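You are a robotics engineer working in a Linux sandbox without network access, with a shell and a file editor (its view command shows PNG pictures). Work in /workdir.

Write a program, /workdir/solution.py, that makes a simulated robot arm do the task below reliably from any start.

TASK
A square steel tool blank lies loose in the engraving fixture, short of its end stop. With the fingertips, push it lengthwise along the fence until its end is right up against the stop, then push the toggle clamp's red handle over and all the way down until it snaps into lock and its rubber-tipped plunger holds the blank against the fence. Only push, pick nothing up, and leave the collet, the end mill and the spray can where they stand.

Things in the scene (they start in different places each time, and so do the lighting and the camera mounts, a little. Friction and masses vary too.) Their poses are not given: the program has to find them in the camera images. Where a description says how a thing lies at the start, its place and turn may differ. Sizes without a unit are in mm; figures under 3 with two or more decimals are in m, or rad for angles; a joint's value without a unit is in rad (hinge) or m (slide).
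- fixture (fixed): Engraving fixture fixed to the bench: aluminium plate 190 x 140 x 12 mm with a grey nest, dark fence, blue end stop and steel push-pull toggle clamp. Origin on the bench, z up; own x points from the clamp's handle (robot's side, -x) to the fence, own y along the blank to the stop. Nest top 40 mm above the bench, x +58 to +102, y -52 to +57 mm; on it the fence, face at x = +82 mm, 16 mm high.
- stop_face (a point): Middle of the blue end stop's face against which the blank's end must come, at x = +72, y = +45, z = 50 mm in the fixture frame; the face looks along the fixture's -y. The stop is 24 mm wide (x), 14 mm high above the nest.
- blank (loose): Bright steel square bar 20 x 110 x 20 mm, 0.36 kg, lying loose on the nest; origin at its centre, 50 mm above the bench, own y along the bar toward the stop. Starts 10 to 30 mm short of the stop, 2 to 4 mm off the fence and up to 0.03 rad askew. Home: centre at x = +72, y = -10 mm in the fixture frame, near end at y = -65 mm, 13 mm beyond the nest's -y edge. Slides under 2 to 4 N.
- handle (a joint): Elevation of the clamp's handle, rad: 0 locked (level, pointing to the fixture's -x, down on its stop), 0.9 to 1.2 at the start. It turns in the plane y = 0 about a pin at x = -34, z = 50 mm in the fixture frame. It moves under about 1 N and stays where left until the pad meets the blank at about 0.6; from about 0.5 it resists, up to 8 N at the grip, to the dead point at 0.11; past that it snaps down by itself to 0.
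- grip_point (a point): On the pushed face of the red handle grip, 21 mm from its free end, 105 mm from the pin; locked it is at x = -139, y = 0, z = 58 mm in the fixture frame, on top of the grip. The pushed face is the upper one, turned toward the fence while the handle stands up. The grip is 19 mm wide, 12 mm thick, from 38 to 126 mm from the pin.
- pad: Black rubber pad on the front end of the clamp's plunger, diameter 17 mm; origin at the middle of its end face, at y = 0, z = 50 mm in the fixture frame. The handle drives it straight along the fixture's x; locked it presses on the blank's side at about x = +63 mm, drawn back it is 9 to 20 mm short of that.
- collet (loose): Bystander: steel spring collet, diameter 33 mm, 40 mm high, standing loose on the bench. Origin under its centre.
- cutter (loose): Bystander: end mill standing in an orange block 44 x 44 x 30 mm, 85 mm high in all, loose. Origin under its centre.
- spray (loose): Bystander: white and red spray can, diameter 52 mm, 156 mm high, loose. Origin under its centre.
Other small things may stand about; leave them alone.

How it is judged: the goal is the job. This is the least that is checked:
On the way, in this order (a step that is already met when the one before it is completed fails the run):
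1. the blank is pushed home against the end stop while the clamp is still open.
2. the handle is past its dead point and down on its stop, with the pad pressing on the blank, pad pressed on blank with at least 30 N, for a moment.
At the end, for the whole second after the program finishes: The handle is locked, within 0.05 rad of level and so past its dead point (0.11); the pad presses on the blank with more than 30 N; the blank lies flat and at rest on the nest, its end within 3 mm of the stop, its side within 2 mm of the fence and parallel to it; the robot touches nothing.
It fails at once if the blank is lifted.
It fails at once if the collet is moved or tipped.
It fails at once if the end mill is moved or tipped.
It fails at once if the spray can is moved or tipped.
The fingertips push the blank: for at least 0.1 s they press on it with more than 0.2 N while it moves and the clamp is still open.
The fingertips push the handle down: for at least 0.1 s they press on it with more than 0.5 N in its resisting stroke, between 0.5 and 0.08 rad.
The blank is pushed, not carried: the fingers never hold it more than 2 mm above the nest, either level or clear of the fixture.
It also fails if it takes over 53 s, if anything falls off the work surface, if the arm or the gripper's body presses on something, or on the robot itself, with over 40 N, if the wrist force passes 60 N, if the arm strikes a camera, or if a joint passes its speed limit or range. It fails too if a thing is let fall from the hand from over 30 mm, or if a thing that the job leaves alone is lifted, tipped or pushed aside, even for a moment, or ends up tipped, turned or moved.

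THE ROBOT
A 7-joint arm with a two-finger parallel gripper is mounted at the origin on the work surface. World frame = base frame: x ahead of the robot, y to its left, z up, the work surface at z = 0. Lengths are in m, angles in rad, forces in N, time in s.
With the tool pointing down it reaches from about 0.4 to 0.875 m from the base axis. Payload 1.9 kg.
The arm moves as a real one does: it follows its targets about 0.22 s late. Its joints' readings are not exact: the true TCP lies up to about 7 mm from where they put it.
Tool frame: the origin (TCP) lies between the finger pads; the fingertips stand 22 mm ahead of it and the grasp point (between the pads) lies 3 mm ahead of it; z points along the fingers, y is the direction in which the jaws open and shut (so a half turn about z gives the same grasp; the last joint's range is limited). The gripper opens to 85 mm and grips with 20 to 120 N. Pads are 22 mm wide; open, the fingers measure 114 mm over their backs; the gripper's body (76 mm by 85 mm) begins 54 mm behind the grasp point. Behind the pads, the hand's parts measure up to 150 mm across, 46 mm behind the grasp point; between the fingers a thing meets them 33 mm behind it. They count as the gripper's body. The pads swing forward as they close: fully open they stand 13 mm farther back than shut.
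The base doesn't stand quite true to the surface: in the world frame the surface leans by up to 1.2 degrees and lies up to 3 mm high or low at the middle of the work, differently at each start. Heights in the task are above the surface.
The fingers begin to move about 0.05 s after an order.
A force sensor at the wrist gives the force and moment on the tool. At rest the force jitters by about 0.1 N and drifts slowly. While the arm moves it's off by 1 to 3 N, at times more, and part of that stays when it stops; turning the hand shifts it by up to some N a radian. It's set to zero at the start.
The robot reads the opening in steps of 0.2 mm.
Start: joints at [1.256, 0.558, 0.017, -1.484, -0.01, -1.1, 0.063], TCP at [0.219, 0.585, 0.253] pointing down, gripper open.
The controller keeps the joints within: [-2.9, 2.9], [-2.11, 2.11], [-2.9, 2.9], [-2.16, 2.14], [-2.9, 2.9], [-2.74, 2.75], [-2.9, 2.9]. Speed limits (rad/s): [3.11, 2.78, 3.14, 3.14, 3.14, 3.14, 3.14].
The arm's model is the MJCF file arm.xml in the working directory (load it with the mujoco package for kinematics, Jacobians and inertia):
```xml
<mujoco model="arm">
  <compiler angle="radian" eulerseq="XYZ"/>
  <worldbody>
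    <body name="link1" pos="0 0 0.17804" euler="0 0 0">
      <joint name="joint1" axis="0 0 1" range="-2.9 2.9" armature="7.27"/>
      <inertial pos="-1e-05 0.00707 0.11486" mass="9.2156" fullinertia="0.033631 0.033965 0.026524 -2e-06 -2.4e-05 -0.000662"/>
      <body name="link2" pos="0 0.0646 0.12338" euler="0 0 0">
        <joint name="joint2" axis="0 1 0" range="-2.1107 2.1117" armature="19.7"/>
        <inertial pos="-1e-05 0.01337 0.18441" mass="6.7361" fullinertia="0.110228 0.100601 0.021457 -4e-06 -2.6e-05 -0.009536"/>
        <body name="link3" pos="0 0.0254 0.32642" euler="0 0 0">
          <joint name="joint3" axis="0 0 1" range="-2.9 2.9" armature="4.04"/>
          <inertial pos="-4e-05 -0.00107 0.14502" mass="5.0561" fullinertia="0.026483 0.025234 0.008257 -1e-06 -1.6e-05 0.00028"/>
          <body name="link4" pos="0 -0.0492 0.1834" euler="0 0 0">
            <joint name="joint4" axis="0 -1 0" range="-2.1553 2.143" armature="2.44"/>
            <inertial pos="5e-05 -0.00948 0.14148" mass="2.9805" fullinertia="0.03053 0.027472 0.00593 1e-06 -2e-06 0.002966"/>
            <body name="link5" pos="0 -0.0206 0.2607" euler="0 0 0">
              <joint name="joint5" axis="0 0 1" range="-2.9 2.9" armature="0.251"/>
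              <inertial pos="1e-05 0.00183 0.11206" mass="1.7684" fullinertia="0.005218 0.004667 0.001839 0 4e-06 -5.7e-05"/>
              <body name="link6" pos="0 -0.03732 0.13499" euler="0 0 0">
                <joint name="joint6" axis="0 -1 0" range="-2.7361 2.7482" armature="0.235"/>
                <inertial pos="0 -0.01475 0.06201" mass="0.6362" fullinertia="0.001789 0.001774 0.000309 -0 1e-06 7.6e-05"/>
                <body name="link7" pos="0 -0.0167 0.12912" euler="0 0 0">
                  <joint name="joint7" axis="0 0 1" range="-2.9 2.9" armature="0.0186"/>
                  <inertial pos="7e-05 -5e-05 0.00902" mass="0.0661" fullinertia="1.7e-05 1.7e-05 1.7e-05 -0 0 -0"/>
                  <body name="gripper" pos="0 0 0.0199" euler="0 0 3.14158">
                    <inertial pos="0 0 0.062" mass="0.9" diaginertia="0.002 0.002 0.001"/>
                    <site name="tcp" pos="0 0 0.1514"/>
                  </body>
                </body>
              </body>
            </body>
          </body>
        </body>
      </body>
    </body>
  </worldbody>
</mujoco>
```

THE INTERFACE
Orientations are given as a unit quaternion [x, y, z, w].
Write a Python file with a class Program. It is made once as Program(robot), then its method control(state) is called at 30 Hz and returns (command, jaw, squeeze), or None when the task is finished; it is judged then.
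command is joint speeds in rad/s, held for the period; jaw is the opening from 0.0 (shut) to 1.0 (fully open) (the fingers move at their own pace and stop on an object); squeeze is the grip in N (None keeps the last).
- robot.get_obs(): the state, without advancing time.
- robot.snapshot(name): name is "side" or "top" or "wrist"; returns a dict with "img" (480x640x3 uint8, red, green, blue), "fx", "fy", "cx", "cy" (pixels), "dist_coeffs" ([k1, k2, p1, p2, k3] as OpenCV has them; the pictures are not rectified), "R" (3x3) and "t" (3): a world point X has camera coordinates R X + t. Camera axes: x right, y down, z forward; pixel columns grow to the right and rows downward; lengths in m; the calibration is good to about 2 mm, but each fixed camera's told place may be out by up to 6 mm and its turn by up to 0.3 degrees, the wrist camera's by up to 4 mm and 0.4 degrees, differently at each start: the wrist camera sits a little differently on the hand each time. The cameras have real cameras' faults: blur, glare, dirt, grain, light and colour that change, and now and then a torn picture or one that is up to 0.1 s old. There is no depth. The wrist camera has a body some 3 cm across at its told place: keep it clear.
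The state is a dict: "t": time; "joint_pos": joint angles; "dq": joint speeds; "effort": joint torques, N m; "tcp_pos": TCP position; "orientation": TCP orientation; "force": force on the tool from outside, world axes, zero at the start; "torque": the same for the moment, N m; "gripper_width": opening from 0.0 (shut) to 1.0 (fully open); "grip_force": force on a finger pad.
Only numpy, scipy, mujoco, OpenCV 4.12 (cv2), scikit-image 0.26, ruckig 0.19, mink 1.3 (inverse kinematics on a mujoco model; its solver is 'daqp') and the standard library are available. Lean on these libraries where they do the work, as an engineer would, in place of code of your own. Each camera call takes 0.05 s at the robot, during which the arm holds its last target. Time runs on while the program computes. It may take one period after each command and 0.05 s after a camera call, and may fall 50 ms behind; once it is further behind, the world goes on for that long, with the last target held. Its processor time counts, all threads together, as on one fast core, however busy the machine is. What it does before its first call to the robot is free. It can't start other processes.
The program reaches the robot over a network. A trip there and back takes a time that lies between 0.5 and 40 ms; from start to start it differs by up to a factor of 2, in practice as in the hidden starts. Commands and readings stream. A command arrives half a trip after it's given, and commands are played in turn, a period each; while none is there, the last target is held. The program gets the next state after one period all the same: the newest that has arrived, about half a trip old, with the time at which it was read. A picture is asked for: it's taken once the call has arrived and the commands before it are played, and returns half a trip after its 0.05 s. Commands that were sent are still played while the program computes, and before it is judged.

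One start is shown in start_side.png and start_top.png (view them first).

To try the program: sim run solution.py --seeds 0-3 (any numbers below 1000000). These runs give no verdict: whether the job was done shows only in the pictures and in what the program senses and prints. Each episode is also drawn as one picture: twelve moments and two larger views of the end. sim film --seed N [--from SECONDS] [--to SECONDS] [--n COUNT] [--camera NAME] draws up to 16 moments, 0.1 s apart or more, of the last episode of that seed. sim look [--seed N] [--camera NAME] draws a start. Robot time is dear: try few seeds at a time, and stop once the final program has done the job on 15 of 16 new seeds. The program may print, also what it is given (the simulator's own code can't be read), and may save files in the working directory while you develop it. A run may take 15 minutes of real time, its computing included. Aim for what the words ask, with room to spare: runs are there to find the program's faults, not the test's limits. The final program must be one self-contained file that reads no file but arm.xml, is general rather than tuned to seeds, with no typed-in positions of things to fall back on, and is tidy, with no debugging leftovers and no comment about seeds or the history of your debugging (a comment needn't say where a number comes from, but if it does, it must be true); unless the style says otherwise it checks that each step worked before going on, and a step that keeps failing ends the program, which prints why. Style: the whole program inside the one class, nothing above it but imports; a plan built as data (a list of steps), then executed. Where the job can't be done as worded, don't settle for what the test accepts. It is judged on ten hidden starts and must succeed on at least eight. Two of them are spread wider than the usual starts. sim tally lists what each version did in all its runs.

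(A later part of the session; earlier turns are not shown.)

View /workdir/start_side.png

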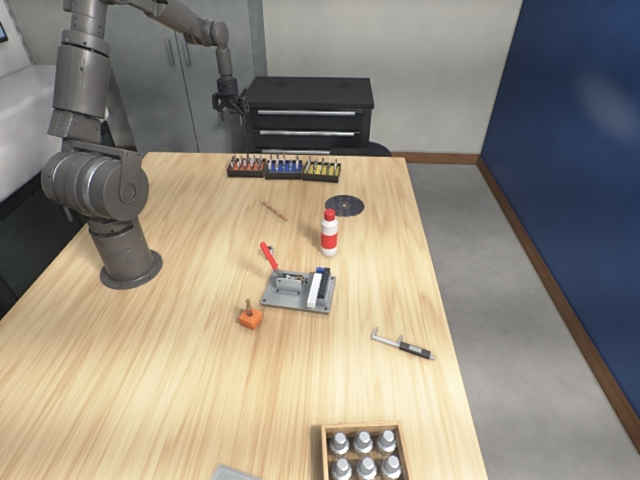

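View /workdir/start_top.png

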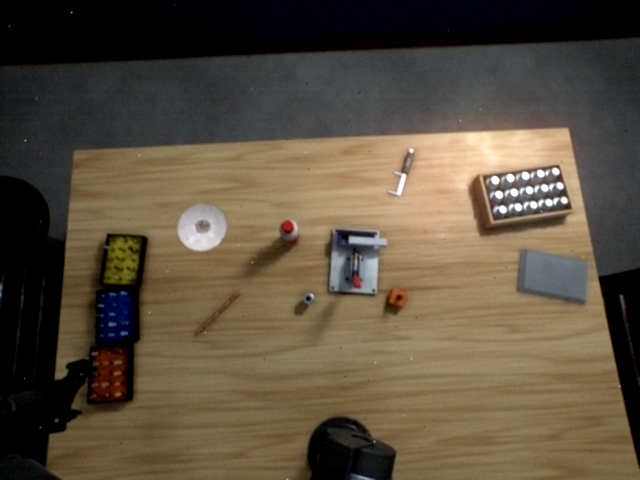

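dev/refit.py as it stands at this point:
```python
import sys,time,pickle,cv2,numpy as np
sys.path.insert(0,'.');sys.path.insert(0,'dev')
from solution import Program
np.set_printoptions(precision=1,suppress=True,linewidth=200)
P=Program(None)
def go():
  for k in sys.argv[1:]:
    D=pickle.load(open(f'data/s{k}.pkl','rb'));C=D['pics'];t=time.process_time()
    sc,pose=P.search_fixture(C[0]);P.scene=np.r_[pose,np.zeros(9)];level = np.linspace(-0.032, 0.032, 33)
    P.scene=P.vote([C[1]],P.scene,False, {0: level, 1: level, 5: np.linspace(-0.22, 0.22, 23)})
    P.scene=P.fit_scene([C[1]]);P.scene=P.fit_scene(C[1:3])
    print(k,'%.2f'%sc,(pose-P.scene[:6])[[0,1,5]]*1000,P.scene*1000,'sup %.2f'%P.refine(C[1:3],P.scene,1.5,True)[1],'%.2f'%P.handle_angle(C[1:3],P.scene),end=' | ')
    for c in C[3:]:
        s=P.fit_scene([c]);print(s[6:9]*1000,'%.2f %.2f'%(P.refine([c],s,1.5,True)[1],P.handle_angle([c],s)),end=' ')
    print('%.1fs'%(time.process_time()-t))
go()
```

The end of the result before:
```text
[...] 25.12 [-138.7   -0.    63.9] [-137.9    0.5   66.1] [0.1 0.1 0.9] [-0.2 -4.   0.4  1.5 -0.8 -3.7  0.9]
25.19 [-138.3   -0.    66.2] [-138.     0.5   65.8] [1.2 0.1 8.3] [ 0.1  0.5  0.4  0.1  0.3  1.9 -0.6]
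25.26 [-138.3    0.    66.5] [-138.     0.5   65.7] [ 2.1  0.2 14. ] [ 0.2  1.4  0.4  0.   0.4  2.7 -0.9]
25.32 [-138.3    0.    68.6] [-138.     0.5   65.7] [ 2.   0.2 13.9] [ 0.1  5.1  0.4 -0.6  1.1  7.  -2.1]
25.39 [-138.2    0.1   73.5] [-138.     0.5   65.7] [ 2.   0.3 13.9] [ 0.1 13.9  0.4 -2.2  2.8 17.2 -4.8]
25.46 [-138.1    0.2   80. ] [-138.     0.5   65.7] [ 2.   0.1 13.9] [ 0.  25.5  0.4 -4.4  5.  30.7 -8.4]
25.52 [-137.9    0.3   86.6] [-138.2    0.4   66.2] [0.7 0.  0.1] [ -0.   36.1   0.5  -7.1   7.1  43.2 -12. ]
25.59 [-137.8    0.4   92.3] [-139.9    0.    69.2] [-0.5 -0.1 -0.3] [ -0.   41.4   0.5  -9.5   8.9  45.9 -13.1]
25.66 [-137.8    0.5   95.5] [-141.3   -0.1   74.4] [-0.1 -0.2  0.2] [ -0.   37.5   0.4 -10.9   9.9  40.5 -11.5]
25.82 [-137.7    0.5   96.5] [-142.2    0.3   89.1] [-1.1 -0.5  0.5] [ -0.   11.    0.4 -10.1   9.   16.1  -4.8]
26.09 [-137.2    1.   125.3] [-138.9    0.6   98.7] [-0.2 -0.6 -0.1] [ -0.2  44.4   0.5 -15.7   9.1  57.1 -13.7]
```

```bash
cd /workdir; cat > dev/wrong.py <<'E'
import sys,pickle,numpy as np
sys.path.insert(0,'.')
from solution import Program
P=Program(None);P.require=lambda *a:None;rng=np.random.default_rng(1)
for k in '012':
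    D=pickle.load(open(f'data/s{k}.pkl','rb'));C=D['pics'];ref=D['scene'];bad=[];ok=0
    for i in range(25):
        P.scene=np.r_[ref[:2]+rng.uniform(-.05,.05,2),0,0,0,ref[5]+rng.uniform(-.3,.3),np.zeros(9)];level = np.linspace(-0.032, 0.032, 33);d0=P.scene-ref
        P.scene=P.vote([C[1]],P.scene,False, {0: level, 1: level, 5: np.linspace(-0.22, 0.22, 23)})
        P.scene=P.fit_scene([C[1]]);P.scene=P.fit_scene(C[1:3])
        if np.abs((P.scene-ref)[:3]).max()<.002: ok+=1
        else: bad.append((round(P.refine(C[1:3],P.scene,1.5,True)[1],2).item(),(d0[[0,1,5]]*1000).astype(int).tolist()))
    print(k,ok,bad)
E
python dev/wrong.py; cat solution.py
```

```text
0 9 [(0.68, [1, 45, -213]), (0.67, [44, -18, -46]), (0.38, [-47, 25, 22]), (0.66, [-4, -36, -58]), (0.38, [46, 22, 24]), (0.67, [1, -38, 74]), (0.38, [-46, 2, -24]), (0.38, [-43, 14, 211]), (0.38, [0, 1, 151]), (0.32, [-30, -41, 213]), (0.39, [36, 37, -16]), (0.38, [-22, -49, 87]), (0.55, [21, 33, -130]), (0.38, [-28, 13, 183]), (0.67, [46, -34, -10]), (0.39, [39, -7, 53])]
1 16 [(0.45, [-47, 17, 251]), (0.34, [32, 38, 96]), (0.63, [-33, -12, -109]), (0.64, [-49, -23, -47]), (0.49, [-39, 13, -71]), (0.56, [49, -25, -145]), (0.49, [-42, -24, 157]), (0.48, [-39, -29, -129]), (0.7, [47, 27, 174])]
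2 18 [(0.68, [46, -9, -122]), (0.74, [34, -37, 140]), (0.24, [40, -48, -117]), (0.68, [49, -23, 209]), (0.73, [36, 23, 61]), (0.39, [-42, 46, 24]), (0.47, [-46, -31, 104])]
import cv2
import mink
import mujoco
import numpy as np
from ruckig import InputParameter, Ruckig, Synchronization, Trajectory
from scipy.spatial.transform import Rotation


class Program:
    """Push the blank against its stop, then push the toggle clamp's handle into lock.

    The top camera finds the fixture roughly; two opposite wrist views fix its pose, the
    blank's place and the handle's angle. Both pushes use the shut fingertips, end on the
    wrist force and are checked with a new wrist view. Units: m, rad, N, s.
    A tool pose is the fingertips' (x, y, z), the hand's yaw and its lean from pointing down.
    """

    class StepFailed(Exception):
        """A step's check did not pass."""

    DT = 1 / 30
    TIME_LIMIT = 51.0
    SQUEEZE = 60.0

    # Fixture frame. A face is the top of a part: (x0, x1, y0, y1, z).
    PLATE = (-0.0775, 0.1125, -0.070, 0.070, 0.012)
    FENCE = (0.082, 0.0975, -0.052, 0.057, 0.056)
    STOP = (0.0585, 0.082, 0.045, 0.057, 0.054)
    CLAMP = (-0.045, 0.045, -0.012, 0.012, 0.056)
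    BLANK = (-0.010, 0.010, -0.055, 0.055, 0.060)  # about its own centre
    SCREWS = [(x, y, 0.014) for x in (-0.069, 0.104) for y in (-0.0605, 0.0605)]
    SCREW_RADIUS = 0.0042
    BLANK_HOME = (0.072, -0.010)
    BLANK_OFF_FENCE = 0.003
    BLANK_MAX_GAP = 0.030
    PIN = (-0.034, 0.0, 0.050)
    GRIP_SPAN = (0.038, 0.126)
    GRIP_RADIUS = 0.105
    GRIP_FACE = 0.008  # pushed face, above the line through the pin
    GRIP_HALF_WIDTH = 0.0095
    GRIP_THICKNESS = 0.012
    HANDLE_MAX = 1.2
    PAD_MEETS_BLANK = 0.6
    DEAD_POINT = 0.11

    # Hand.
    TIP_AHEAD = 0.022
    TIP_HALF_WIDTH = 0.011
    FINGER_ROW = 285  # the shut fingers show below this row of a wrist picture
    CAMERA_AHEAD = 0.085  # of the tool's axis, along the tool's x
    TRAVEL_HEIGHT = 0.23  # of the fingertips: clears the raised handle and the spray can
    PUSH_HEIGHT = 0.042
    HANDLE_LEAN = 0.35  # keeps the low end of the handle's stroke within the arm's reach
    STOP_FORCE = 9.0  # well above the blank's sliding friction
    STROKE_FORCE = 18.0  # well above the handle's resistance
    SEAT_FORCE = 7.0  # past the dead point only the handle's stop resists
    JOINT_SPEED = 2.4

    # The scene vector: fixture pose (x, y, z, roll, pitch, yaw), blank on the nest (x, y, yaw),
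    # and the wrist camera's mounting error (shift, rotation vector), with each entry's spread.
    SCENE_SPREAD = np.array([0.02, 0.02, 0.005, 0.01, 0.01, 0.1, 0.005, 0.02, 0.03] + [0.002] * 3 + [0.003] * 3)
    EDGE_OFFSETS = np.arange(-60, 60.5, 0.5)  # pixels searched across each model edge

    def __init__(self, robot):
        self.robot = robot
        cv2.setNumThreads(1)
        model = mujoco.MjModel.from_xml_path("arm.xml")
        model.jnt_range[:] += [0.04, -0.04]
        self.target = mink.Configuration(model)
        self.tool_task = mink.FrameTask("tcp", "site", position_cost=1.0, orientation_cost=0.3)
        self.posture_task = mink.PostureTask(model, cost=[0, 0, 0.01, 0, 0, 0, 0])
        self.posture_task.set_target(np.zeros(model.nq))
        self.limits = [mink.ConfigurationLimit(model)]
        self.edges = self.build_edges()
        self.state = self.tool = self.parked = self.scene = self.handle = None
        self.plan = [
            {"name": "find the fixture", "do": self.find_fixture, "check": self.measure_fixture, "tries": 3},
            {"name": "push the blank home", "do": self.push_blank, "check": self.check_blank, "tries": 3},
            {"name": "lock the clamp", "do": self.push_handle, "check": self.check_clamp, "tries": 2},
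        ]
        self.commands = self.execute()

    def control(self, state):
        self.state = state
        if state["t"] > self.TIME_LIMIT:
            print("Stopped: out of time.")
            return None
        speeds = next(self.commands, None)
        return None if speeds is None else (speeds, 0.0, self.SQUEEZE)

    def execute(self):
        """Run the plan, yielding joint speeds. A step is repeated until its check passes."""
        self.target.update(np.array(self.state["joint_pos"]))
        x_axis = Rotation.from_quat(self.state["orientation"]).apply([1, 0, 0])
        self.tool = self.parked = np.array([*self.tip(), np.arctan2(x_axis[1], x_axis[0]), 0.0])
        for step in self.plan:
            for attempt in range(step["tries"]):
                try:
                    yield from step["do"](attempt)
                    yield from step["check"]()
                    break
                except self.StepFailed as fault:
                    print(f"Try {attempt + 1} to {step['name']} failed: {fault}.")
                    yield from self.rise()
            else:
                print(f"Stopped: could not {step['name']}.")
                return
        print("Done: the blank is home and the clamp is locked.")

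    def require(self, condition, fault):
        if not condition:
            raise self.StepFailed(fault)

    # ------------------------------------------------------------------- steps

    def find_fixture(self, attempt):
        """Rough pose from the top camera, with the arm parked out of its view."""
        if attempt:
            yield from self.move(self.parked)
            yield from self.settle()
        score, pose = self.search_fixture(self.snapshot("top"))
        self.require(score > 0.9, f"nothing like the fixture in view (match {score:.2f})")
        self.scene = np.concatenate([pose, np.zeros(9)])

    def measure_fixture(self):
        """Fit the scene to two opposite wrist views, in which the camera's mounting error cancels."""
        first = yield from self.look(-1, 0.075)
        level = np.linspace(-0.032, 0.032, 33)
        self.scene = self.vote([first], self.scene, False, {0: level, 1: level, 5: np.linspace(-0.22, 0.22, 23)})
        self.scene = self.fit_scene([first])
        second = yield from self.look(1, 0.075)
        self.scene = self.fit_scene([first, second])
        self.handle = self.handle_angle([first, second], self.scene)
        print(f"Blank {self.gap(self.scene) * 1000:.1f} mm from the stop, handle at {self.handle:.2f} rad.")
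        self.require(self.handle > self.PAD_MEETS_BLANK, "the clamp is not open")

    def push_blank(self, attempt):
        """Come down behind the blank's overhanging end and push until the stop resists."""
        x = self.scene[6] + self.BLANK[3] * self.scene[8] / 2
        home = self.BLANK_HOME[1] + self.BLANK[2] - self.TIP_HALF_WIDTH
        start = home - max(self.gap(self.scene), self.BLANK_MAX_GAP) - 0.012

        def tool_at(y, z=self.PUSH_HEIGHT):
            return self.over_fixture([x, y, z], np.pi / 2)

        # Joints stick when they reverse, which would lift or dip the fingertips during the push.
        # A radial lead-in leaves them already moving the way the push needs.
        radial = tool_at(home - 0.015) * [1, 1, 0, 0, 0]
        radial /= np.linalg.norm(radial)
        lead_in = np.copysign(0.018, radial @ (tool_at(home) - tool_at(start))) * radial
        yield from self.move(tool_at(start, self.TRAVEL_HEIGHT) - lead_in)
        yield from self.move(tool_at(start, 0.085) - lead_in)
        yield from self.move(tool_at(start) - lead_in, speed=0.06, force_limit=10.0)
        yield from self.move(tool_at(start), speed=0.08, force_limit=10.0)
        yield from self.settle()
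        limit = self.STOP_FORCE + 3 * attempt
        stopped = yield from self.push([(tool_at(home - 0.005), 0.02, limit), (tool_at(home + 0.015), 0.007, limit)])
        short = home - self.in_fixture(self.tip())[1]
        yield from self.move(tool_at(home - short - 0.015), speed=0.08, force_limit=np.inf)
        yield from self.settle(0.2)
        self.require(stopped, "the fingertips met no resistance")
        self.require(abs(short) < 0.007, f"the push ended {short * 1000:.0f} mm short of the expected place")

    def check_blank(self):
        scene, _ = yield from self.inspect()
        self.scene[6:9] = scene[6:9]
        gap = self.gap(scene)
        print(f"Blank {gap * 1000:.1f} mm from the stop.")
        self.require(abs(gap) < 0.002, "the blank is not against the stop")

    def push_handle(self, attempt):
        """Follow the grip's arc, past the dead point, until the handle's own stop resists."""
        start = max(self.handle, self.HANDLE_MAX if attempt == 0 else 0) + 0.15
        above = self.tool_on_handle(start)
        above[2] = self.scene[2] + self.TRAVEL_HEIGHT
        yield from self.move(above)
        yield from self.move(self.tool_on_handle(start), speed=0.1, force_limit=10.0)
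        yield from self.settle()
        stroke = [(self.tool_on_handle(angle),
                   np.interp(angle, [0.05, 0.3, 0.7], [0.007, 0.028, 0.04]),
                   np.interp(angle, [0.05, 0.12], [self.SEAT_FORCE, self.STROKE_FORCE]) + 5 * attempt)
                  for angle in np.arange(start, -0.15, -0.03)]
        stopped = yield from self.push(stroke)
        yield from self.move(self.tool + [0, 0, 0.03, 0, 0], speed=0.1, force_limit=np.inf)
        self.require(stopped, "the fingertips did not meet the handle's stop")

    def check_clamp(self):
        scene, self.handle = yield from self.inspect()
        gap, off_fence = self.gap(scene), self.BLANK_HOME[0] - scene[6]
        print(f"Handle at {self.handle:.2f} rad, blank {gap * 1000:.1f} mm from the stop"
              f" and {off_fence * 1000:.1f} mm off the fence.")
        self.require(self.handle < self.DEAD_POINT, "the handle is not locked")
        self.require(gap < 0.003 and off_fence < 0.002, "the blank is not clamped at home")

    def inspect(self):
        """The scene and the handle's angle from a new wrist view, or another if that is unreadable."""
        for offset in (0.045, 0.08, 0.01):
            shot = yield from self.look(1, offset)
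            try:
                scene = self.fit_scene([shot])
                return scene, self.handle_angle([shot], scene)
            except self.StepFailed as fault:
                print(f"Unreadable wrist view: {fault}.")
        raise self.StepFailed("no wrist view could be read")

    # ---------------------------------------------------------------- geometry

    def gap(self, scene):
        """Distance from the blank's end to the stop."""
        return self.BLANK_HOME[1] - scene[7]

    def tip(self):
        """Measured middle of the shut fingertips."""
        return self.state["tcp_pos"] + Rotation.from_quat(self.state["orientation"]).apply([0, 0, self.TIP_AHEAD])

    def in_fixture(self, point):
        return Rotation.from_euler("xyz", self.scene[3:6]).inv().apply(point - self.scene[:3])

    def over_fixture(self, point, yaw, lean=0.0):
        """Tool pose from a fingertip place and a yaw given in the fixture frame."""
        return np.array([*self.to_world(self.scene, point), self.scene[5] + yaw, lean])

    def on_handle(self, angle, along, across, above):
        """Fixture-frame point from distances along the handle, across it and above its axis."""
        c, s = np.cos(angle), np.sin(angle)
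        return np.add(self.PIN, [above * s - along * c, across, above * c + along * s])

    def tool_on_handle(self, angle):
        """Tool pose at which the fingertips' lower edge touches the grip's pushed face."""
        above = self.GRIP_FACE + self.TIP_HALF_WIDTH * abs(np.sin(angle - self.HANDLE_LEAN))
        return self.over_fixture(self.on_handle(angle, self.GRIP_RADIUS, 0.0, above), 0.0, self.HANDLE_LEAN)

    # ------------------------------------------------------------------ motion

    def track(self, tool):
        """Joint speeds that bring the arm's target to a tool pose within one period."""
        turn = Rotation.from_euler("ZYX", [tool[3], tool[4], np.pi])
        tcp = tool[:3] - turn.apply([0, 0, self.TIP_AHEAD])
        self.tool_task.set_target(mink.SE3.from_rotation_and_translation(mink.SO3.from_matrix(turn.as_matrix()), tcp))
        before = self.target.q
        for _ in range(2):
            speeds = mink.solve_ik(self.target, [self.tool_task, self.posture_task], self.DT, "daqp",
                                   damping=1e-5, limits=self.limits)
            self.target.integrate_inplace(speeds, self.DT)
        speeds = np.clip((self.target.q - before) / self.DT, -self.JOINT_SPEED, self.JOINT_SPEED)
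        self.target.update(before + speeds * self.DT)
        self.tool = np.array(tool)
        return speeds

    def move(self, goal, speed=0.3, force_limit=25.0):
        """Straight, jerk-limited move that backs off and fails on an unexpected contact."""
        request = InputParameter(5)
        request.current_position, request.target_position = list(self.tool), list(goal)
        request.max_velocity = [speed] * 3 + [1.8, 0.6]
        request.max_acceleration = [0.8] * 3 + [4.0, 1.5]
        request.max_jerk = [6.0] * 3 + [25.0, 10.0]
        request.synchronization = Synchronization.Phase
        path = Trajectory(5)
        Ruckig(5).calculate(request, path)
        tare = np.array(self.state["force"])
        for t in np.arange(self.DT, path.duration + self.DT, self.DT):
            if np.linalg.norm(self.state["force"] - tare) > force_limit:
                back = path.at_time(max(t - 0.6, 0.0))[0]
                yield from self.move(back, force_limit=np.inf)
                raise self.StepFailed("the hand touched something on its way")
            yield self.track(np.array(path.at_time(min(t, path.duration))[0]))

    def push(self, stroke):
        """Follow (tool pose, speed, force limit) waypoints; True if the force ends the stroke."""
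        tare = np.array(self.state["force"])
        poses, speeds, limits = zip(*stroke)
        poses = np.array([self.tool, *poses])
        times = np.cumsum([0.0, *(np.linalg.norm(np.diff(poses[:, :3], axis=0), axis=1) / speeds)])

        def pose_at(t):
            return np.array([np.interp(t, times, column) for column in poses.T])

        for t in np.arange(self.DT, times[-1] + 0.5, self.DT):
            if np.linalg.norm(self.state["force"] - tare) > np.interp(t, times[1:], limits):
                yield self.track(pose_at(t - 0.4))  # the target runs ahead of the arm: take that back
                return True
            yield self.track(pose_at(t))
        return False

    def settle(self, duration=0.5):
        for _ in range(round(duration / self.DT)):
            yield np.zeros(7)

    def rise(self):
        """Go straight up to the travel height, unless already there."""
        if self.tool[2] < self.TRAVEL_HEIGHT - 0.02:
            yield from self.move([*self.tool[:2], self.TRAVEL_HEIGHT, *self.tool[3:]], force_limit=np.inf)

    def look(self, side, offset):
        """A wrist picture with the camera over the nest, `offset` toward the fixture's +y or -y `side`."""
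        yield from self.rise()
        place = [0.06, side * (offset - self.CAMERA_AHEAD), self.TRAVEL_HEIGHT]
        yield from self.move(self.over_fixture(place, side * np.pi / 2))
        yield from self.settle(0.7)
        return self.snapshot("wrist")

    # ------------------------------------------------------------------ vision

    def snapshot(self, name):
        """The median of three pictures, which removes a torn one and some of the grain."""
        shots = [self.robot.snapshot(name) for _ in range(3)]
        a, b, c = (shot["img"] for shot in shots)
        shot = dict(shots[-1], img=np.maximum(np.minimum(a, b), np.minimum(np.maximum(a, b), c)))
        shot["rows"] = self.FINGER_ROW if name == "wrist" else shot["img"].shape[0]
        return shot

    @staticmethod
    def project(shot, points):
        """Pixels (column, row) of world points."""
        cam = points @ shot["R"].T + shot["t"]
        x, y = cam[..., 0] / cam[..., 2], cam[..., 1] / cam[..., 2]
        k1, k2, p1, p2, k3 = shot["dist_coeffs"]
        r2 = np.minimum(x * x + y * y, 2.0)
        radial = 1 + r2 * (k1 + r2 * (k2 + r2 * k3))
        u = x * radial + 2 * p1 * x * y + p2 * (r2 + 2 * x * x)
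        v = y * radial + 2 * p2 * x * y + p1 * (r2 + 2 * y * y)
        return np.stack([shot["fx"] * u + shot["cx"], shot["fy"] * v + shot["cy"]], -1)

    @staticmethod
    def to_world(pose, points):
        """Fixture-frame points in the world; pose is (x, y, z, roll, pitch, yaw)."""
        return np.asarray(points) @ Rotation.from_euler("xyz", pose[3:6]).as_matrix().T + pose[:3]

    @staticmethod
    def corners(face):
        x0, x1, y0, y1, z = face
        return np.array([[x0, y0, z], [x1, y0, z], [x1, y1, z], [x0, y1, z]])

    @staticmethod
    def redness(img):
        """Near 1 on the handle, near 0 on wood, steel and the orange block."""
        r, g, b = np.moveaxis(img.astype(np.float32), -1, 0)
        return np.clip(((r - g) - 1.5 * np.maximum(g - b, 0)) / (r + 15) / 0.4, 0, 1)

    def plan_view(self, shot, centre, half_size, cell, height):
        """The picture redrawn on a level world grid (columns along x, rows along y)."""
        axes = [c + cell * np.arange(-round(h / cell), round(h / cell) + 1) for c, h in zip(centre, half_size)]
        x, y = np.meshgrid(*axes)
        pixels = self.project(shot, np.stack([x, y, np.full_like(x, height)], -1)).astype(np.float32)
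        img = cv2.GaussianBlur(shot["img"][:shot["rows"]], (0, 0), 0.8)
        fill = np.median(img[::8, ::8], axis=(0, 1)).tolist()
        return cv2.remap(img, pixels, None, cv2.INTER_LINEAR, borderValue=fill).astype(np.float32), axes

    def search_fixture(self, shot):
        """The best match, as (score, pose), of the grey plate, the dark and bright parts
        and the red grip, each looked for at its own height."""
        centre, half_size, cell = (0.62, 0.0), (0.28, 0.45), 0.005  # the bench within reach
        yaws = np.radians(np.arange(-68, 69, 4))
        blank = np.add(self.BLANK, np.repeat([*self.BLANK_HOME, 0], [2, 2, 1]) - [0, 0, 0.02, 0.02, 0])
        layers = [
            (0.012, lambda im: (im[..., 2] - im[..., 0]) / (im.sum(-1) + 30), [(self.PLATE, 1)]),
            (0.055, lambda im: np.log(im.sum(-1) + 30),
             [(self.CLAMP, -1), (self.FENCE, -1), (self.STOP, -1), (blank, 0.6)]),
            (0.120, self.redness, [((-0.105, -0.055, -0.010, 0.010, 0), 1)]),
        ]
        half = round(0.145 / cell)
        scores = 0
        for height, feature, faces in layers:
            view, axes = self.plan_view(shot, centre, np.add(half_size, half * cell), cell, height)
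            view = feature(view)
            view[::2, ::2] += 0.01  # keeps the correlation defined on featureless ground
            matches = []
            for yaw in yaws:
                template = np.zeros((2 * half + 1, 2 * half + 1), np.float32)
                for face, value in faces:
                    outline = self.to_world([0, 0, 0, 0, 0, yaw], self.corners(face))[:, :2] / cell + half
                    cv2.fillConvexPoly(template, np.round(outline * 16).astype(np.int32), value, shift=4)
                matches.append(cv2.matchTemplate(view, template, cv2.TM_CCOEFF_NORMED))
            scores = scores + np.array(matches)
        k, row, col = np.unravel_index(scores.argmax(), scores.shape)
        return scores.max(), np.array([axes[0][col + half], axes[1][row + half], 0, 0, 0, yaws[k]])

    def build_edges(self):
        """Points on the model's outlines: place, outward normal, whether on the blank, depth of
        the side face below, and whether the inside is brighter (1), darker (-1) or either (0)."""
        rows = []
        outlines = [  # face, depth, and per side (-y, +x, +y, -x) the polarity, or None to skip it
            (self.PLATE, 0.012, (0, 0, 0, 0)),
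            (self.FENCE, 0.016, (0, None, 0, None)),
            (self.STOP, 0.014, (None, None, 0, 0)),
            (self.BLANK, 0.020, (0, 1, 1, 0)),
        ]
        for face, depth, polarities in outlines:
            corners = self.corners(face)
            for a, b, polarity in zip(corners, np.roll(corners, -1, axis=0), polarities):
                if polarity is None:
                    continue
                length = np.linalg.norm(b - a)
                along = (b - a) / length
                for distance in np.linspace(0.003, length - 0.003, round(8 + length / 0.012)):
                    point = a + along * distance
                    under_blank = face is self.PLATE and point[1] < -0.069 and 0.05 < point[0] < 0.095
                    if not under_blank:
                        rows.append([*point, along[1], -along[0], 0, face is self.BLANK, depth, polarity])
        for screw in self.SCREWS:
            for angle in np.arange(10) * np.pi / 5:
                normal = np.array([np.cos(angle), np.sin(angle), 0])
                rows.append([*(screw + self.SCREW_RADIUS * normal), *normal, False, 0, -1])
        rows = np.array(rows)
        return {"point": rows[:, :3], "normal": rows[:, 3:6], "blank": rows[:, 6] > 0,
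                "depth": rows[:, 7], "polarity": rows[:, 8]}

    def scene_pixels(self, shot, scene, points, on_blank=None):
        """Wrist-picture pixels of fixture-frame points, or blank-frame ones where `on_blank`."""
        if on_blank is not None:
            points = np.where(on_blank[:, None], self.to_world([*scene[6:8], 0, 0, 0, scene[8]], points), points)
        turn = Rotation.from_rotvec(scene[12:15]).as_matrix()
        camera = dict(shot, R=turn @ shot["R"], t=turn @ shot["t"] + scene[9:12])
        return self.project(camera, self.to_world(scene, points))

    def edge_evidence(self, shots, scene):
        """For each visible outline point: the edge strength at every offset across it, how the
        offset changes with the scene vector, and whether the point is on the blank."""
        point, normal, blank = self.edges["point"], self.edges["normal"], self.edges["blank"]
        strengths, jacobians, on_blank = [], [], []
        for shot in shots:
            pixel = self.scene_pixels(shot, scene, point, blank)
            tangent = self.scene_pixels(shot, scene, point + 1e-3 * np.cross([0, 0, 1], normal), blank) - pixel
            tangent /= np.linalg.norm(tangent, axis=1, keepdims=True)
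            across = tangent @ [[0, 1], [-1, 0]]
            foot = self.scene_pixels(shot, scene, point - np.outer(self.edges["depth"], [0, 0, 1]), blank)
            clean = ((foot - pixel) * across).sum(1) < 1.0  # no side face shows beside the edge
            seen = (clean | (self.edges["polarity"] != 0)) & (pixel > 3).all(1) & (pixel < [shot["img"].shape[1] - 3, shot["rows"]]).all(1)

            img = cv2.GaussianBlur(shot["img"].astype(np.float32), (0, 0), 0.6)
            line = pixel[:, None] + self.EDGE_OFFSETS[:, None] * across[:, None]
            colours = sum(cv2.remap(img, (line + shift * tangent[:, None]).astype(np.float32), None,
                                    cv2.INTER_LINEAR, borderMode=cv2.BORDER_REPLICATE) for shift in (-1, 0, 1)) / 3
            slope = np.gradient(colours, self.EDGE_OFFSETS, axis=1)
            brightening = slope.mean(-1)
            strength = np.abs(brightening) + 2 * np.linalg.norm(slope - brightening[..., None], axis=-1)
            strength[(brightening * self.edges["polarity"][:, None] > 0) | (line[..., 1] > shot["rows"])] = 0
            strength /= strength + 0.1 * np.median(img[:shot["rows"]:8, ::8]) + 2

            steps = [self.scene_pixels(shot, scene + step, point, blank) - pixel for step in 1e-5 * np.eye(len(scene))]
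            strengths.append(strength[seen])
            jacobians.append(np.einsum("kni,ni->nk", steps, across)[seen] / 1e-5)
            on_blank.append(blank[seen])
        return np.vstack(strengths), np.vstack(jacobians), np.concatenate(on_blank)

    def vote(self, shots, scene, for_blank, grids):
        """Shift some scene entries, {index: candidate shifts}, to where the outline meets most edges."""
        strength, jacobian, on_blank = self.edge_evidence(shots, scene)
        strength, jacobian = strength[on_blank == for_blank], jacobian[on_blank == for_blank]
        self.require(len(strength) > 10, "the fixture is out of the picture")
        shifts = np.stack(np.meshgrid(*grids.values()), -1).reshape(-1, len(grids))
        votes = np.zeros(len(shifts))
        for profile, rates in zip(strength, jacobian[:, list(grids)]):
            columns = 2 * (np.einsum("sk,k->s", shifts, rates) - self.EDGE_OFFSETS[0]) + 0.5
            votes += profile.take(columns.astype(int), mode="clip")
        scene = scene.copy()
        scene[list(grids)] += shifts[votes.argmax()]
        return scene

    def fit_scene(self, shots):
        """The scene vector that best lays the model's outlines on the wrist pictures' edges."""
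        scene = self.scene.copy()
        scene[6:9] = [self.BLANK_HOME[0] - self.BLANK_OFF_FENCE, self.BLANK_HOME[1] - self.BLANK_MAX_GAP / 2, 0]
        level = np.linspace(-0.007, 0.007, 15)
        scene = self.vote(shots[:1], scene, False, {0: level, 1: level, 2: [-0.006, 0, 0.006],
                                                    5: np.linspace(-0.04, 0.04, 9)})
        if len(shots) > 1:
            scene = self.align_views(shots, scene)
        for reach in (3.0, 2.0):
            scene = self.refine(shots, scene, reach, with_blank=False)[0]
        scene = self.vote(shots, scene, True, {6: np.linspace(-0.005, 0.005, 13), 7: np.linspace(-0.024, 0.02, 67),
                                               8: np.linspace(-0.048, 0.048, 9)})
        for reach in (2.0, 1.5):
            scene, support = self.refine(shots, scene, reach, with_blank=True)
        self.require(support > 0.6, f"the fixture's model fits only {support:.0%} of its outline")
        return scene

    def align_views(self, shots, scene):
        """Share out the shift between two opposite views: half is the fixture's, half the camera's."""
        level = np.linspace(-0.018, 0.018, 37)
        other = self.vote(shots[1:], scene, False, {0: level, 1: level, 5: np.linspace(-0.024, 0.024, 5)})
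        half = (other - scene) / 2
        scene = scene + half
        scene[9:12] -= shots[0]["R"] @ half[:3]
        return scene

    def refine(self, shots, scene, reach, with_blank):
        """One robust least-squares step toward the edges within `reach` pixels of the outline.
        Also returns the share of outline points that then lie on an edge."""
        strength, jacobian, on_blank = self.edge_evidence(shots, scene)
        near = np.abs(self.EDGE_OFFSETS) <= reach + 0.5
        used = with_blank | ~on_blank
        strength, jacobian, rows = strength[used][:, near], jacobian[used], np.arange(used.sum())
        peak = strength[:, 1:-1].argmax(1) + 1
        left, top, right = (strength[rows, peak + k] for k in (-1, 0, 1))
        offset = self.EDGE_OFFSETS[near][peak] + 0.25 * (right - left) / (2 * top - left - right + 1e-6)
        good = (top >= np.maximum(left, right)) & (top > 0.2)
        expected = scene.copy()
        expected[[2, 3, 4, *range(9, 15)]] = 0
        matrix, offset = jacobian[good] * self.SCENE_SPREAD, offset[good]
        step = np.zeros(len(scene))
        for scale in (3.0, 2.0, 1.0, 0.7, 0.7, 0.7):
            weight = 1 / (1 + ((matrix @ step - offset) / scale) ** 2)
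            step = np.linalg.solve(np.einsum("n,ni,nj->ij", weight, matrix, matrix) + np.eye(len(scene)),
                                   (weight * offset) @ matrix + (expected - scene) / self.SCENE_SPREAD)
        return scene + step * self.SCENE_SPREAD, (np.abs(matrix @ step - offset) < 1.0).sum() / len(good)

    def handle_angle(self, shots, scene):
        """The elevation at which the grip's silhouette covers the most red."""
        angles = np.arange(-0.1, 1.45, 0.02)
        box = [(along, across, above) for along in self.GRIP_SPAN
               for across in (-self.GRIP_HALF_WIDTH, self.GRIP_HALF_WIDTH)
               for above in (self.GRIP_FACE, self.GRIP_FACE - self.GRIP_THICKNESS)]
        covered, area = np.zeros(len(angles)), np.zeros(len(angles))
        for shot in shots:
            red = self.redness(shot["img"])
            for k, angle in enumerate(angles):
                pixels = self.scene_pixels(shot, scene, np.array([self.on_handle(angle, *corner) for corner in box]))
                mask = np.zeros(red.shape, np.uint8)
                cv2.fillConvexPoly(mask, cv2.convexHull(np.round(pixels * 16).astype(np.int32)), 1, shift=4)
                inside = red[mask > 0]
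                covered[k] += inside.sum()
                area[k] += inside.size
        best = (covered - 0.4 * area).argmax()
        self.require(covered[best] > 0.4 * area[best], "the red grip is not where the handle can be")
        return angles[best]
```

```bash
cd /workdir; python - <<'E'
exec(open('dev/ed.py').read())
rep("from scipy.spatial","from scipy.ndimage import uniform_filter1d\nfrom scipy.spatial")
between("        level = np.linspace(-0.032","        second = yield","        self.scene = self.capture(first)\n")
rep('''offset changes with the scene vector, and whether the point is on the blank."""''','''offset changes with the scene vector, and the point's index."""''')
rep("strengths, jacobians, on_blank = [], [], []","strengths, jacobians, indices = [], [], []")
rep("on_blank.append(blank[seen])","indices.append(np.flatnonzero(seen))")
rep("np.concatenate(on_blank)","np.concatenate(indices)")
between("            clean = ((foot","\n            img = cv2.Gauss",'''            clean = ((foot - pixel) * across).sum(1) < 1.0  # no side face shows beside the edge
            in_picture = (pixel > 3).all(1) & (pixel < [shot["img"].shape[1] - 3, shot["rows"]]).all(1)
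            seen = in_picture & (clean | (self.edges["polarity"] != 0))
''')
rep("0.1 * np.median(img[:shot[\"rows\"]:8, ::8]) + 2","0.06 * np.median(img[:shot[\"rows\"]:8, ::8]) + 3")
rep('''        strength, jacobian, on_blank = self.edge_evidence(shots, scene)
        strength, jacobian = strength[on_blank == for_blank], jacobian[on_blank == for_blank]
''','''        strength, jacobian, index = self.edge_evidence(shots, scene)
        used = self.edges["blank"][index] == for_blank
        strength, jacobian = strength[used], jacobian[used]
''')
rep('''        shifts = np.stack(np.meshgrid''','''        strength -= uniform_filter1d(strength, 25, axis=1)  # lone edges count for more than clutter
        shifts = np.stack(np.meshgrid''')
rep('''    def fit_scene(self''','''    def capture(self, shot):
        """The rough fixture pose pulled onto a wrist picture: the best of several starting yaws."""
        level, fits = np.linspace(-0.044, 0.044, 45), []
        for turn in (0.0, -0.1, 0.1, -0.2, 0.2):
            scene = self.scene.copy()
            scene[5] += turn
            scene = self.vote([shot], scene, False, {0: level, 1: level, 5: np.linspace(-0.06, 0.06, 7)})
            for reach in (3.0, 2.0, 2.0):
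                scene, support = self.refine([shot], scene, reach, with_blank=False)
            fits.append((support, scene))
        support, scene = max(fits, key=lambda fit: fit[0])
        self.require(support > self.MIN_SUPPORT, "the wrist camera does not see the fixture")
        return scene

    def fit_scene(self''')
rep("support > 0.6,","support > self.MIN_SUPPORT,")
rep("across each model edge\n","across each model edge\n    MIN_SUPPORT = 0.55  # share of the model's outline that must lie on edges in the picture\n")
rep('''        Also returns the share of outline points that then lie on an edge."""
        strength, jacobian, on_blank =''','''        Also returns the share of outline points that then lie on an edge, for the worse of x and y."""
        strength, jacobian, index =''')
rep("used = with_blank | ~on_blank",'used = with_blank | ~self.edges["blank"][index]')
between("        return scene + step * self.SCENE_SPREAD","\n    def handle_angle",'''        on_edge = good.copy()
        on_edge[good] = np.abs(matrix @ step - offset) < 1.0
        facing = self.edges["normal"][index[used], :2] ** 2
        return scene + step * self.SCENE_SPREAD, (on_edge @ facing / (facing.sum(0) + 1e-6)).min()
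''')
rep('''        blank = np.add(self.BLANK, np.repeat([*self.BLANK_HOME, 0], [2, 2, 1]) - [0, 0, 0.02, 0.02, 0])
''','''        x, y = self.loose_blank()
        blank = np.add(self.BLANK, [x, x, y, y, 0])
''')
rep("[self.BLANK_HOME[0] - self.BLANK_OFF_FENCE, self.BLANK_HOME[1] - self.BLANK_MAX_GAP / 2, 0]","[*self.loose_blank(), 0]")
rep('''    def tip(self):''','''    def loose_blank(self):
        """Middle of the blank's range of travel on the nest, from which it is searched for."""
        return self.BLANK_HOME[0] - self.BLANK_OFF_FENCE, self.BLANK_HOME[1] - self.BLANK_MAX_GAP / 2

    def tip(self):''')
rep("(0.120, self.redness, [((-0.105, -0.055, -0.010, 0.010, 0), 1)]),","(self.RAISED_GRIP[4], self.redness, [(self.RAISED_GRIP, 1)]),")
rep("    BLANK = (","    RAISED_GRIP = (-0.105, -0.055, -0.010, 0.010, 0.120)\n    BLANK = (")
rep("(0.012, lambda im","(self.PLATE[4], lambda im")
rep("(0.055, lambda im","(self.FENCE[4], lambda im")
rep('''        self.scene[6:9] = scene[6:9]
        gap = self.gap(scene)''','''        self.scene[6:9] = scene[6:9]
        gap = self.gap(scene)''')
save()
import re
for f in ['wrong','stress','refit']:
    t=open(f'dev/{f}.py').read()
    t=re.sub(r"P.scene=P.vote\(\[C\[1\]\].*\n","P.scene=P.capture(C[1])\n",t).replace("P.scene=P.fit_scene([C[1]]);","")
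    open(f'dev/{f}.py','w').write(t)
t=open('dev/wrap.py').read().replace("    def push(","    def capture(s,shot):\n        r=super().capture(shot); s.D['fits'].append((len(s.D['pics'])-1,r.copy())); return r\n    def push(");open('dev/wrap.py','w').write(t)
E
sed -i 's/uniform(-.05,.05,2)/uniform(-.06,.06,2)/' dev/wrong.py; python dev/wrong.py; python dev/stress.py 0 1 2; python dev/refit.py 0 1 2
```

```text
0 11 [(0.32, [1, 54, -213]), (0.27, [53, -22, -46]), (0.32, [-56, 30, 22]), (0.28, [55, 26, 24]), (0.34, [-26, -40, 281]), (0.31, [1, -46, 74]), (0.33, [-55, 3, -24]), (0.18, [-52, 16, 211]), (0.32, [11, -28, 203]), (0.17, [-37, -50, 213]), (0.23, [43, 45, -16]), (0.54, [-27, -59, 87]), (0.25, [26, 40, -130]), (0.26, [55, -41, -10])]
1 17 [(0.35, [-57, 20, 251]), (0.31, [39, -52, 195]), (0.41, [-59, -28, -47]), (0.41, [-47, 15, -71]), (0.36, [59, -30, -145]), (0.43, [-51, -29, 157]), (0.39, [-46, -35, -129]), (0.6, [56, 32, 174])]
2 16 [(0.58, [55, -11, -122]), (0.17, [-35, 58, 154]), (0.37, [0, 56, -128]), (0.28, [48, -57, -117]), (0.25, [59, -28, 209]), (0.19, [12, 36, 78]), (0.45, [-16, 31, -284]), (0.46, [-50, 55, 24]), (0.28, [-55, -37, 104])]
0   none 2.18 [-5.  -1.4 -6. ] [0. 0. 0. 0. 0. 0.] sup 0.84 0.88 | [69.5 -9.6] 0.89 0.96 [72.2 -9.6] 0.85 -0.04 
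0 bright FAIL the fixture's model fits only 52% of its outline
0   dark 2.13 [-5.  -1.4 -6. ] [-0.  -0.   0.  -0.   0.1  0.2] sup 0.88 0.92 | [69.5 -9.7] 0.88 0.96 [72.3 -9.5] 0.83 -0.04 
0   blur 2.23 [-5.  -1.4 -6. ] [ 0.  -0.   0.  -1.1  0.2 -0. ] sup 0.83 0.92 | [69.9 -9.8] 0.85 0.94 [72.4 -9.7] 0.91 -0.04 
0   warm 2.13 [-5.  -1.4 -6. ] [ 0.  -0.   0.  -0.3  0.   0.3] sup 0.86 0.88 | [69.6 -9.5] 0.87 0.94 [72.5 -9.4] 0.87 -0.04 
0   cold 2.07 [-5.  -1.4 -6. ] [-0.1 -0.3  0.5  0.6  0.   0. ] sup 0.78 0.88 | [ 69.5 -10. ] 0.86 0.96 [ 72.2 -10.1] 0.85 -0.04 
0  glare 1.94 [-5.  -1.4 -6. ] [ 0.1 -0.1 -0.3 -0.6 -0.2 -0.3] sup 0.69 0.86 | [70.4 -9.1] 0.81 0.90 [71.3 -8.5] 0.65 -0.02 
1   none 2.15 [ -8.8   5.8 -31.4] [0. 0. 0. 0. 0. 0.] sup 0.96 0.96 | [68.2 -9.9] 0.94 0.96 [72.1 -9.8] 0.97 -0.02 
1 bright 2.13 [ -8.8   5.8 -31.4] [-0.   0.   0.1 -0.1  0.1 -0.1] sup 0.88 0.98 | [68.3 -9.9] 0.94 1.00 [72.2 -9.8] 0.97 0.00 
1   dark 2.14 [ -8.8   5.8 -31.4] [-0.1  0.   0.1  0.5 -0.1 -0. ] sup 0.93 0.96 | [ 68.1 -10. ] 0.92 0.98 [ 72.1 -10.1] 0.93 -0.02 
1   blur 2.16 [ -8.8   5.8 -31.4] [-0.  -0.  -0.1 -0.3 -0.   0.3] sup 0.93 0.96 | [68.2 -9.8] 0.94 0.98 [72.2 -9.6] 0.94 0.00 
1   warm 2.10 [ -8.8   5.8 -31.4] [-0.1 -0.   0.5 -0.4 -0.   0. ] sup 0.91 0.98 | [ 68.2 -10.1] 0.91 0.98 [72.1 -9.8] 0.94 -0.04 
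1   cold 2.07 [ -8.8   5.8 -31.4] [-0.   0.  -0.2  0.1  0.  -0. ] sup 0.96 0.94 | [ 68.2 -10. ] 0.95 0.98 [ 72.2 -10.1] 0.96 -0.02 
1  glare 1.88 [ -8.8   5.8 -31.4] [-0.   0.1  0.3 -0.3 -0.   0.3] sup 0.93 0.98 | [ 68. -10.] 0.96 0.98 [72.1 -9.3] 0.94 -0.02 
2   none 1.93 [  0.9  -9.1 -55. ] [0. 0. 0. 0. 0. 0.] sup 0.92 1.06 | [68.3 -9.8] 0.95 1.06 [72.1 -9.6] 0.96 -0.02 
2 bright 1.89 [  0.9  -9.1 -55. ] [-0.1  0.1 -0.1 -1.   0.   0.3] sup 0.87 1.04 | [68.4 -9.7] 0.95 1.08 [72.3 -9.3] 0.97 0.00 
2   dark 1.86 [  0.9  -9.1 -55. ] [-0.1  0.  -0.   0.8  0.1 -0.2] sup 0.92 1.06 | [68.2 -9.8] 0.90 1.08 [72.1 -9.8] 0.95 -0.02 
2   blur 1.99 [  0.9  -9.1 -55. ] [ 0.  -0.   0.4 -0.2  0.   0.4] sup 0.83 1.06 | [ 68.2 -10. ] 0.86 1.08 [72.2 -9.4] 0.93 0.00 
2   warm 1.90 [  0.9  -9.1 -55. ] [-0.1 -0.   0.5  0.3 -0.1  0.1] sup 0.90 1.06 | [68.2 -9.6] 0.92 1.06 [72.1 -9.5] 0.91 -0.02 
2   cold 1.87 [  0.9  -9.1 -55. ] [-0.   0.1 -0.5 -0.1  0.1 -0. ] sup 0.94 1.06 | [68.3 -9.9] 0.94 1.06 [72.1 -9.8] 0.92 0.00 
2  glare 1.78 [  0.9  -9.1 -55. ] [ 0.   0.   0.  -0.4  0.1  0.2] sup 0.79 1.04 | [68.2 -9.8] 0.93 1.06 [72.1 -9.6] 0.98 -0.02 
0 2.18 [-5.  -1.4 -6. ] [ 625.   -78.6    3.1   19.7  -10.5 -343.1   69.3  -22.     9.3    0.7    1.    -0.2   -2.8    0.3   -0. ] sup 0.84 0.88 | [69.5 -9.6  5.6] 0.89 0.96 [72.2 -9.6  0.9] 0.85 -0.04 1.1s
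1 2.15 [ -8.8   5.8 -31.4] [538.8  19.2  -0.    5.4  -7.3 310.7  68.8 -31.5  -7.4  -2.1   0.5   0.2  -2.7  -0.4   0.2] sup 0.96 0.96 | [68.2 -9.9  1.3] 0.94 0.96 [72.1 -9.8  0.8] 0.97 -0.02 [72.1 -9.8  0.6] 0.97 -0.02 1.1s
2 1.93 [  0.9  -9.1 -55. ] [ 539.1   59.1   -1.2   16.2  -19.6 -294.1   69.1  -25.6  -26.3    0.8    1.8    0.8   -1.5    4.2    1.4] sup 0.92 1.06 | [68.3 -9.8 -6.6] 0.95 1.06 [72.1 -9.6 -1.5] 0.96 -0.02 1.1s
```

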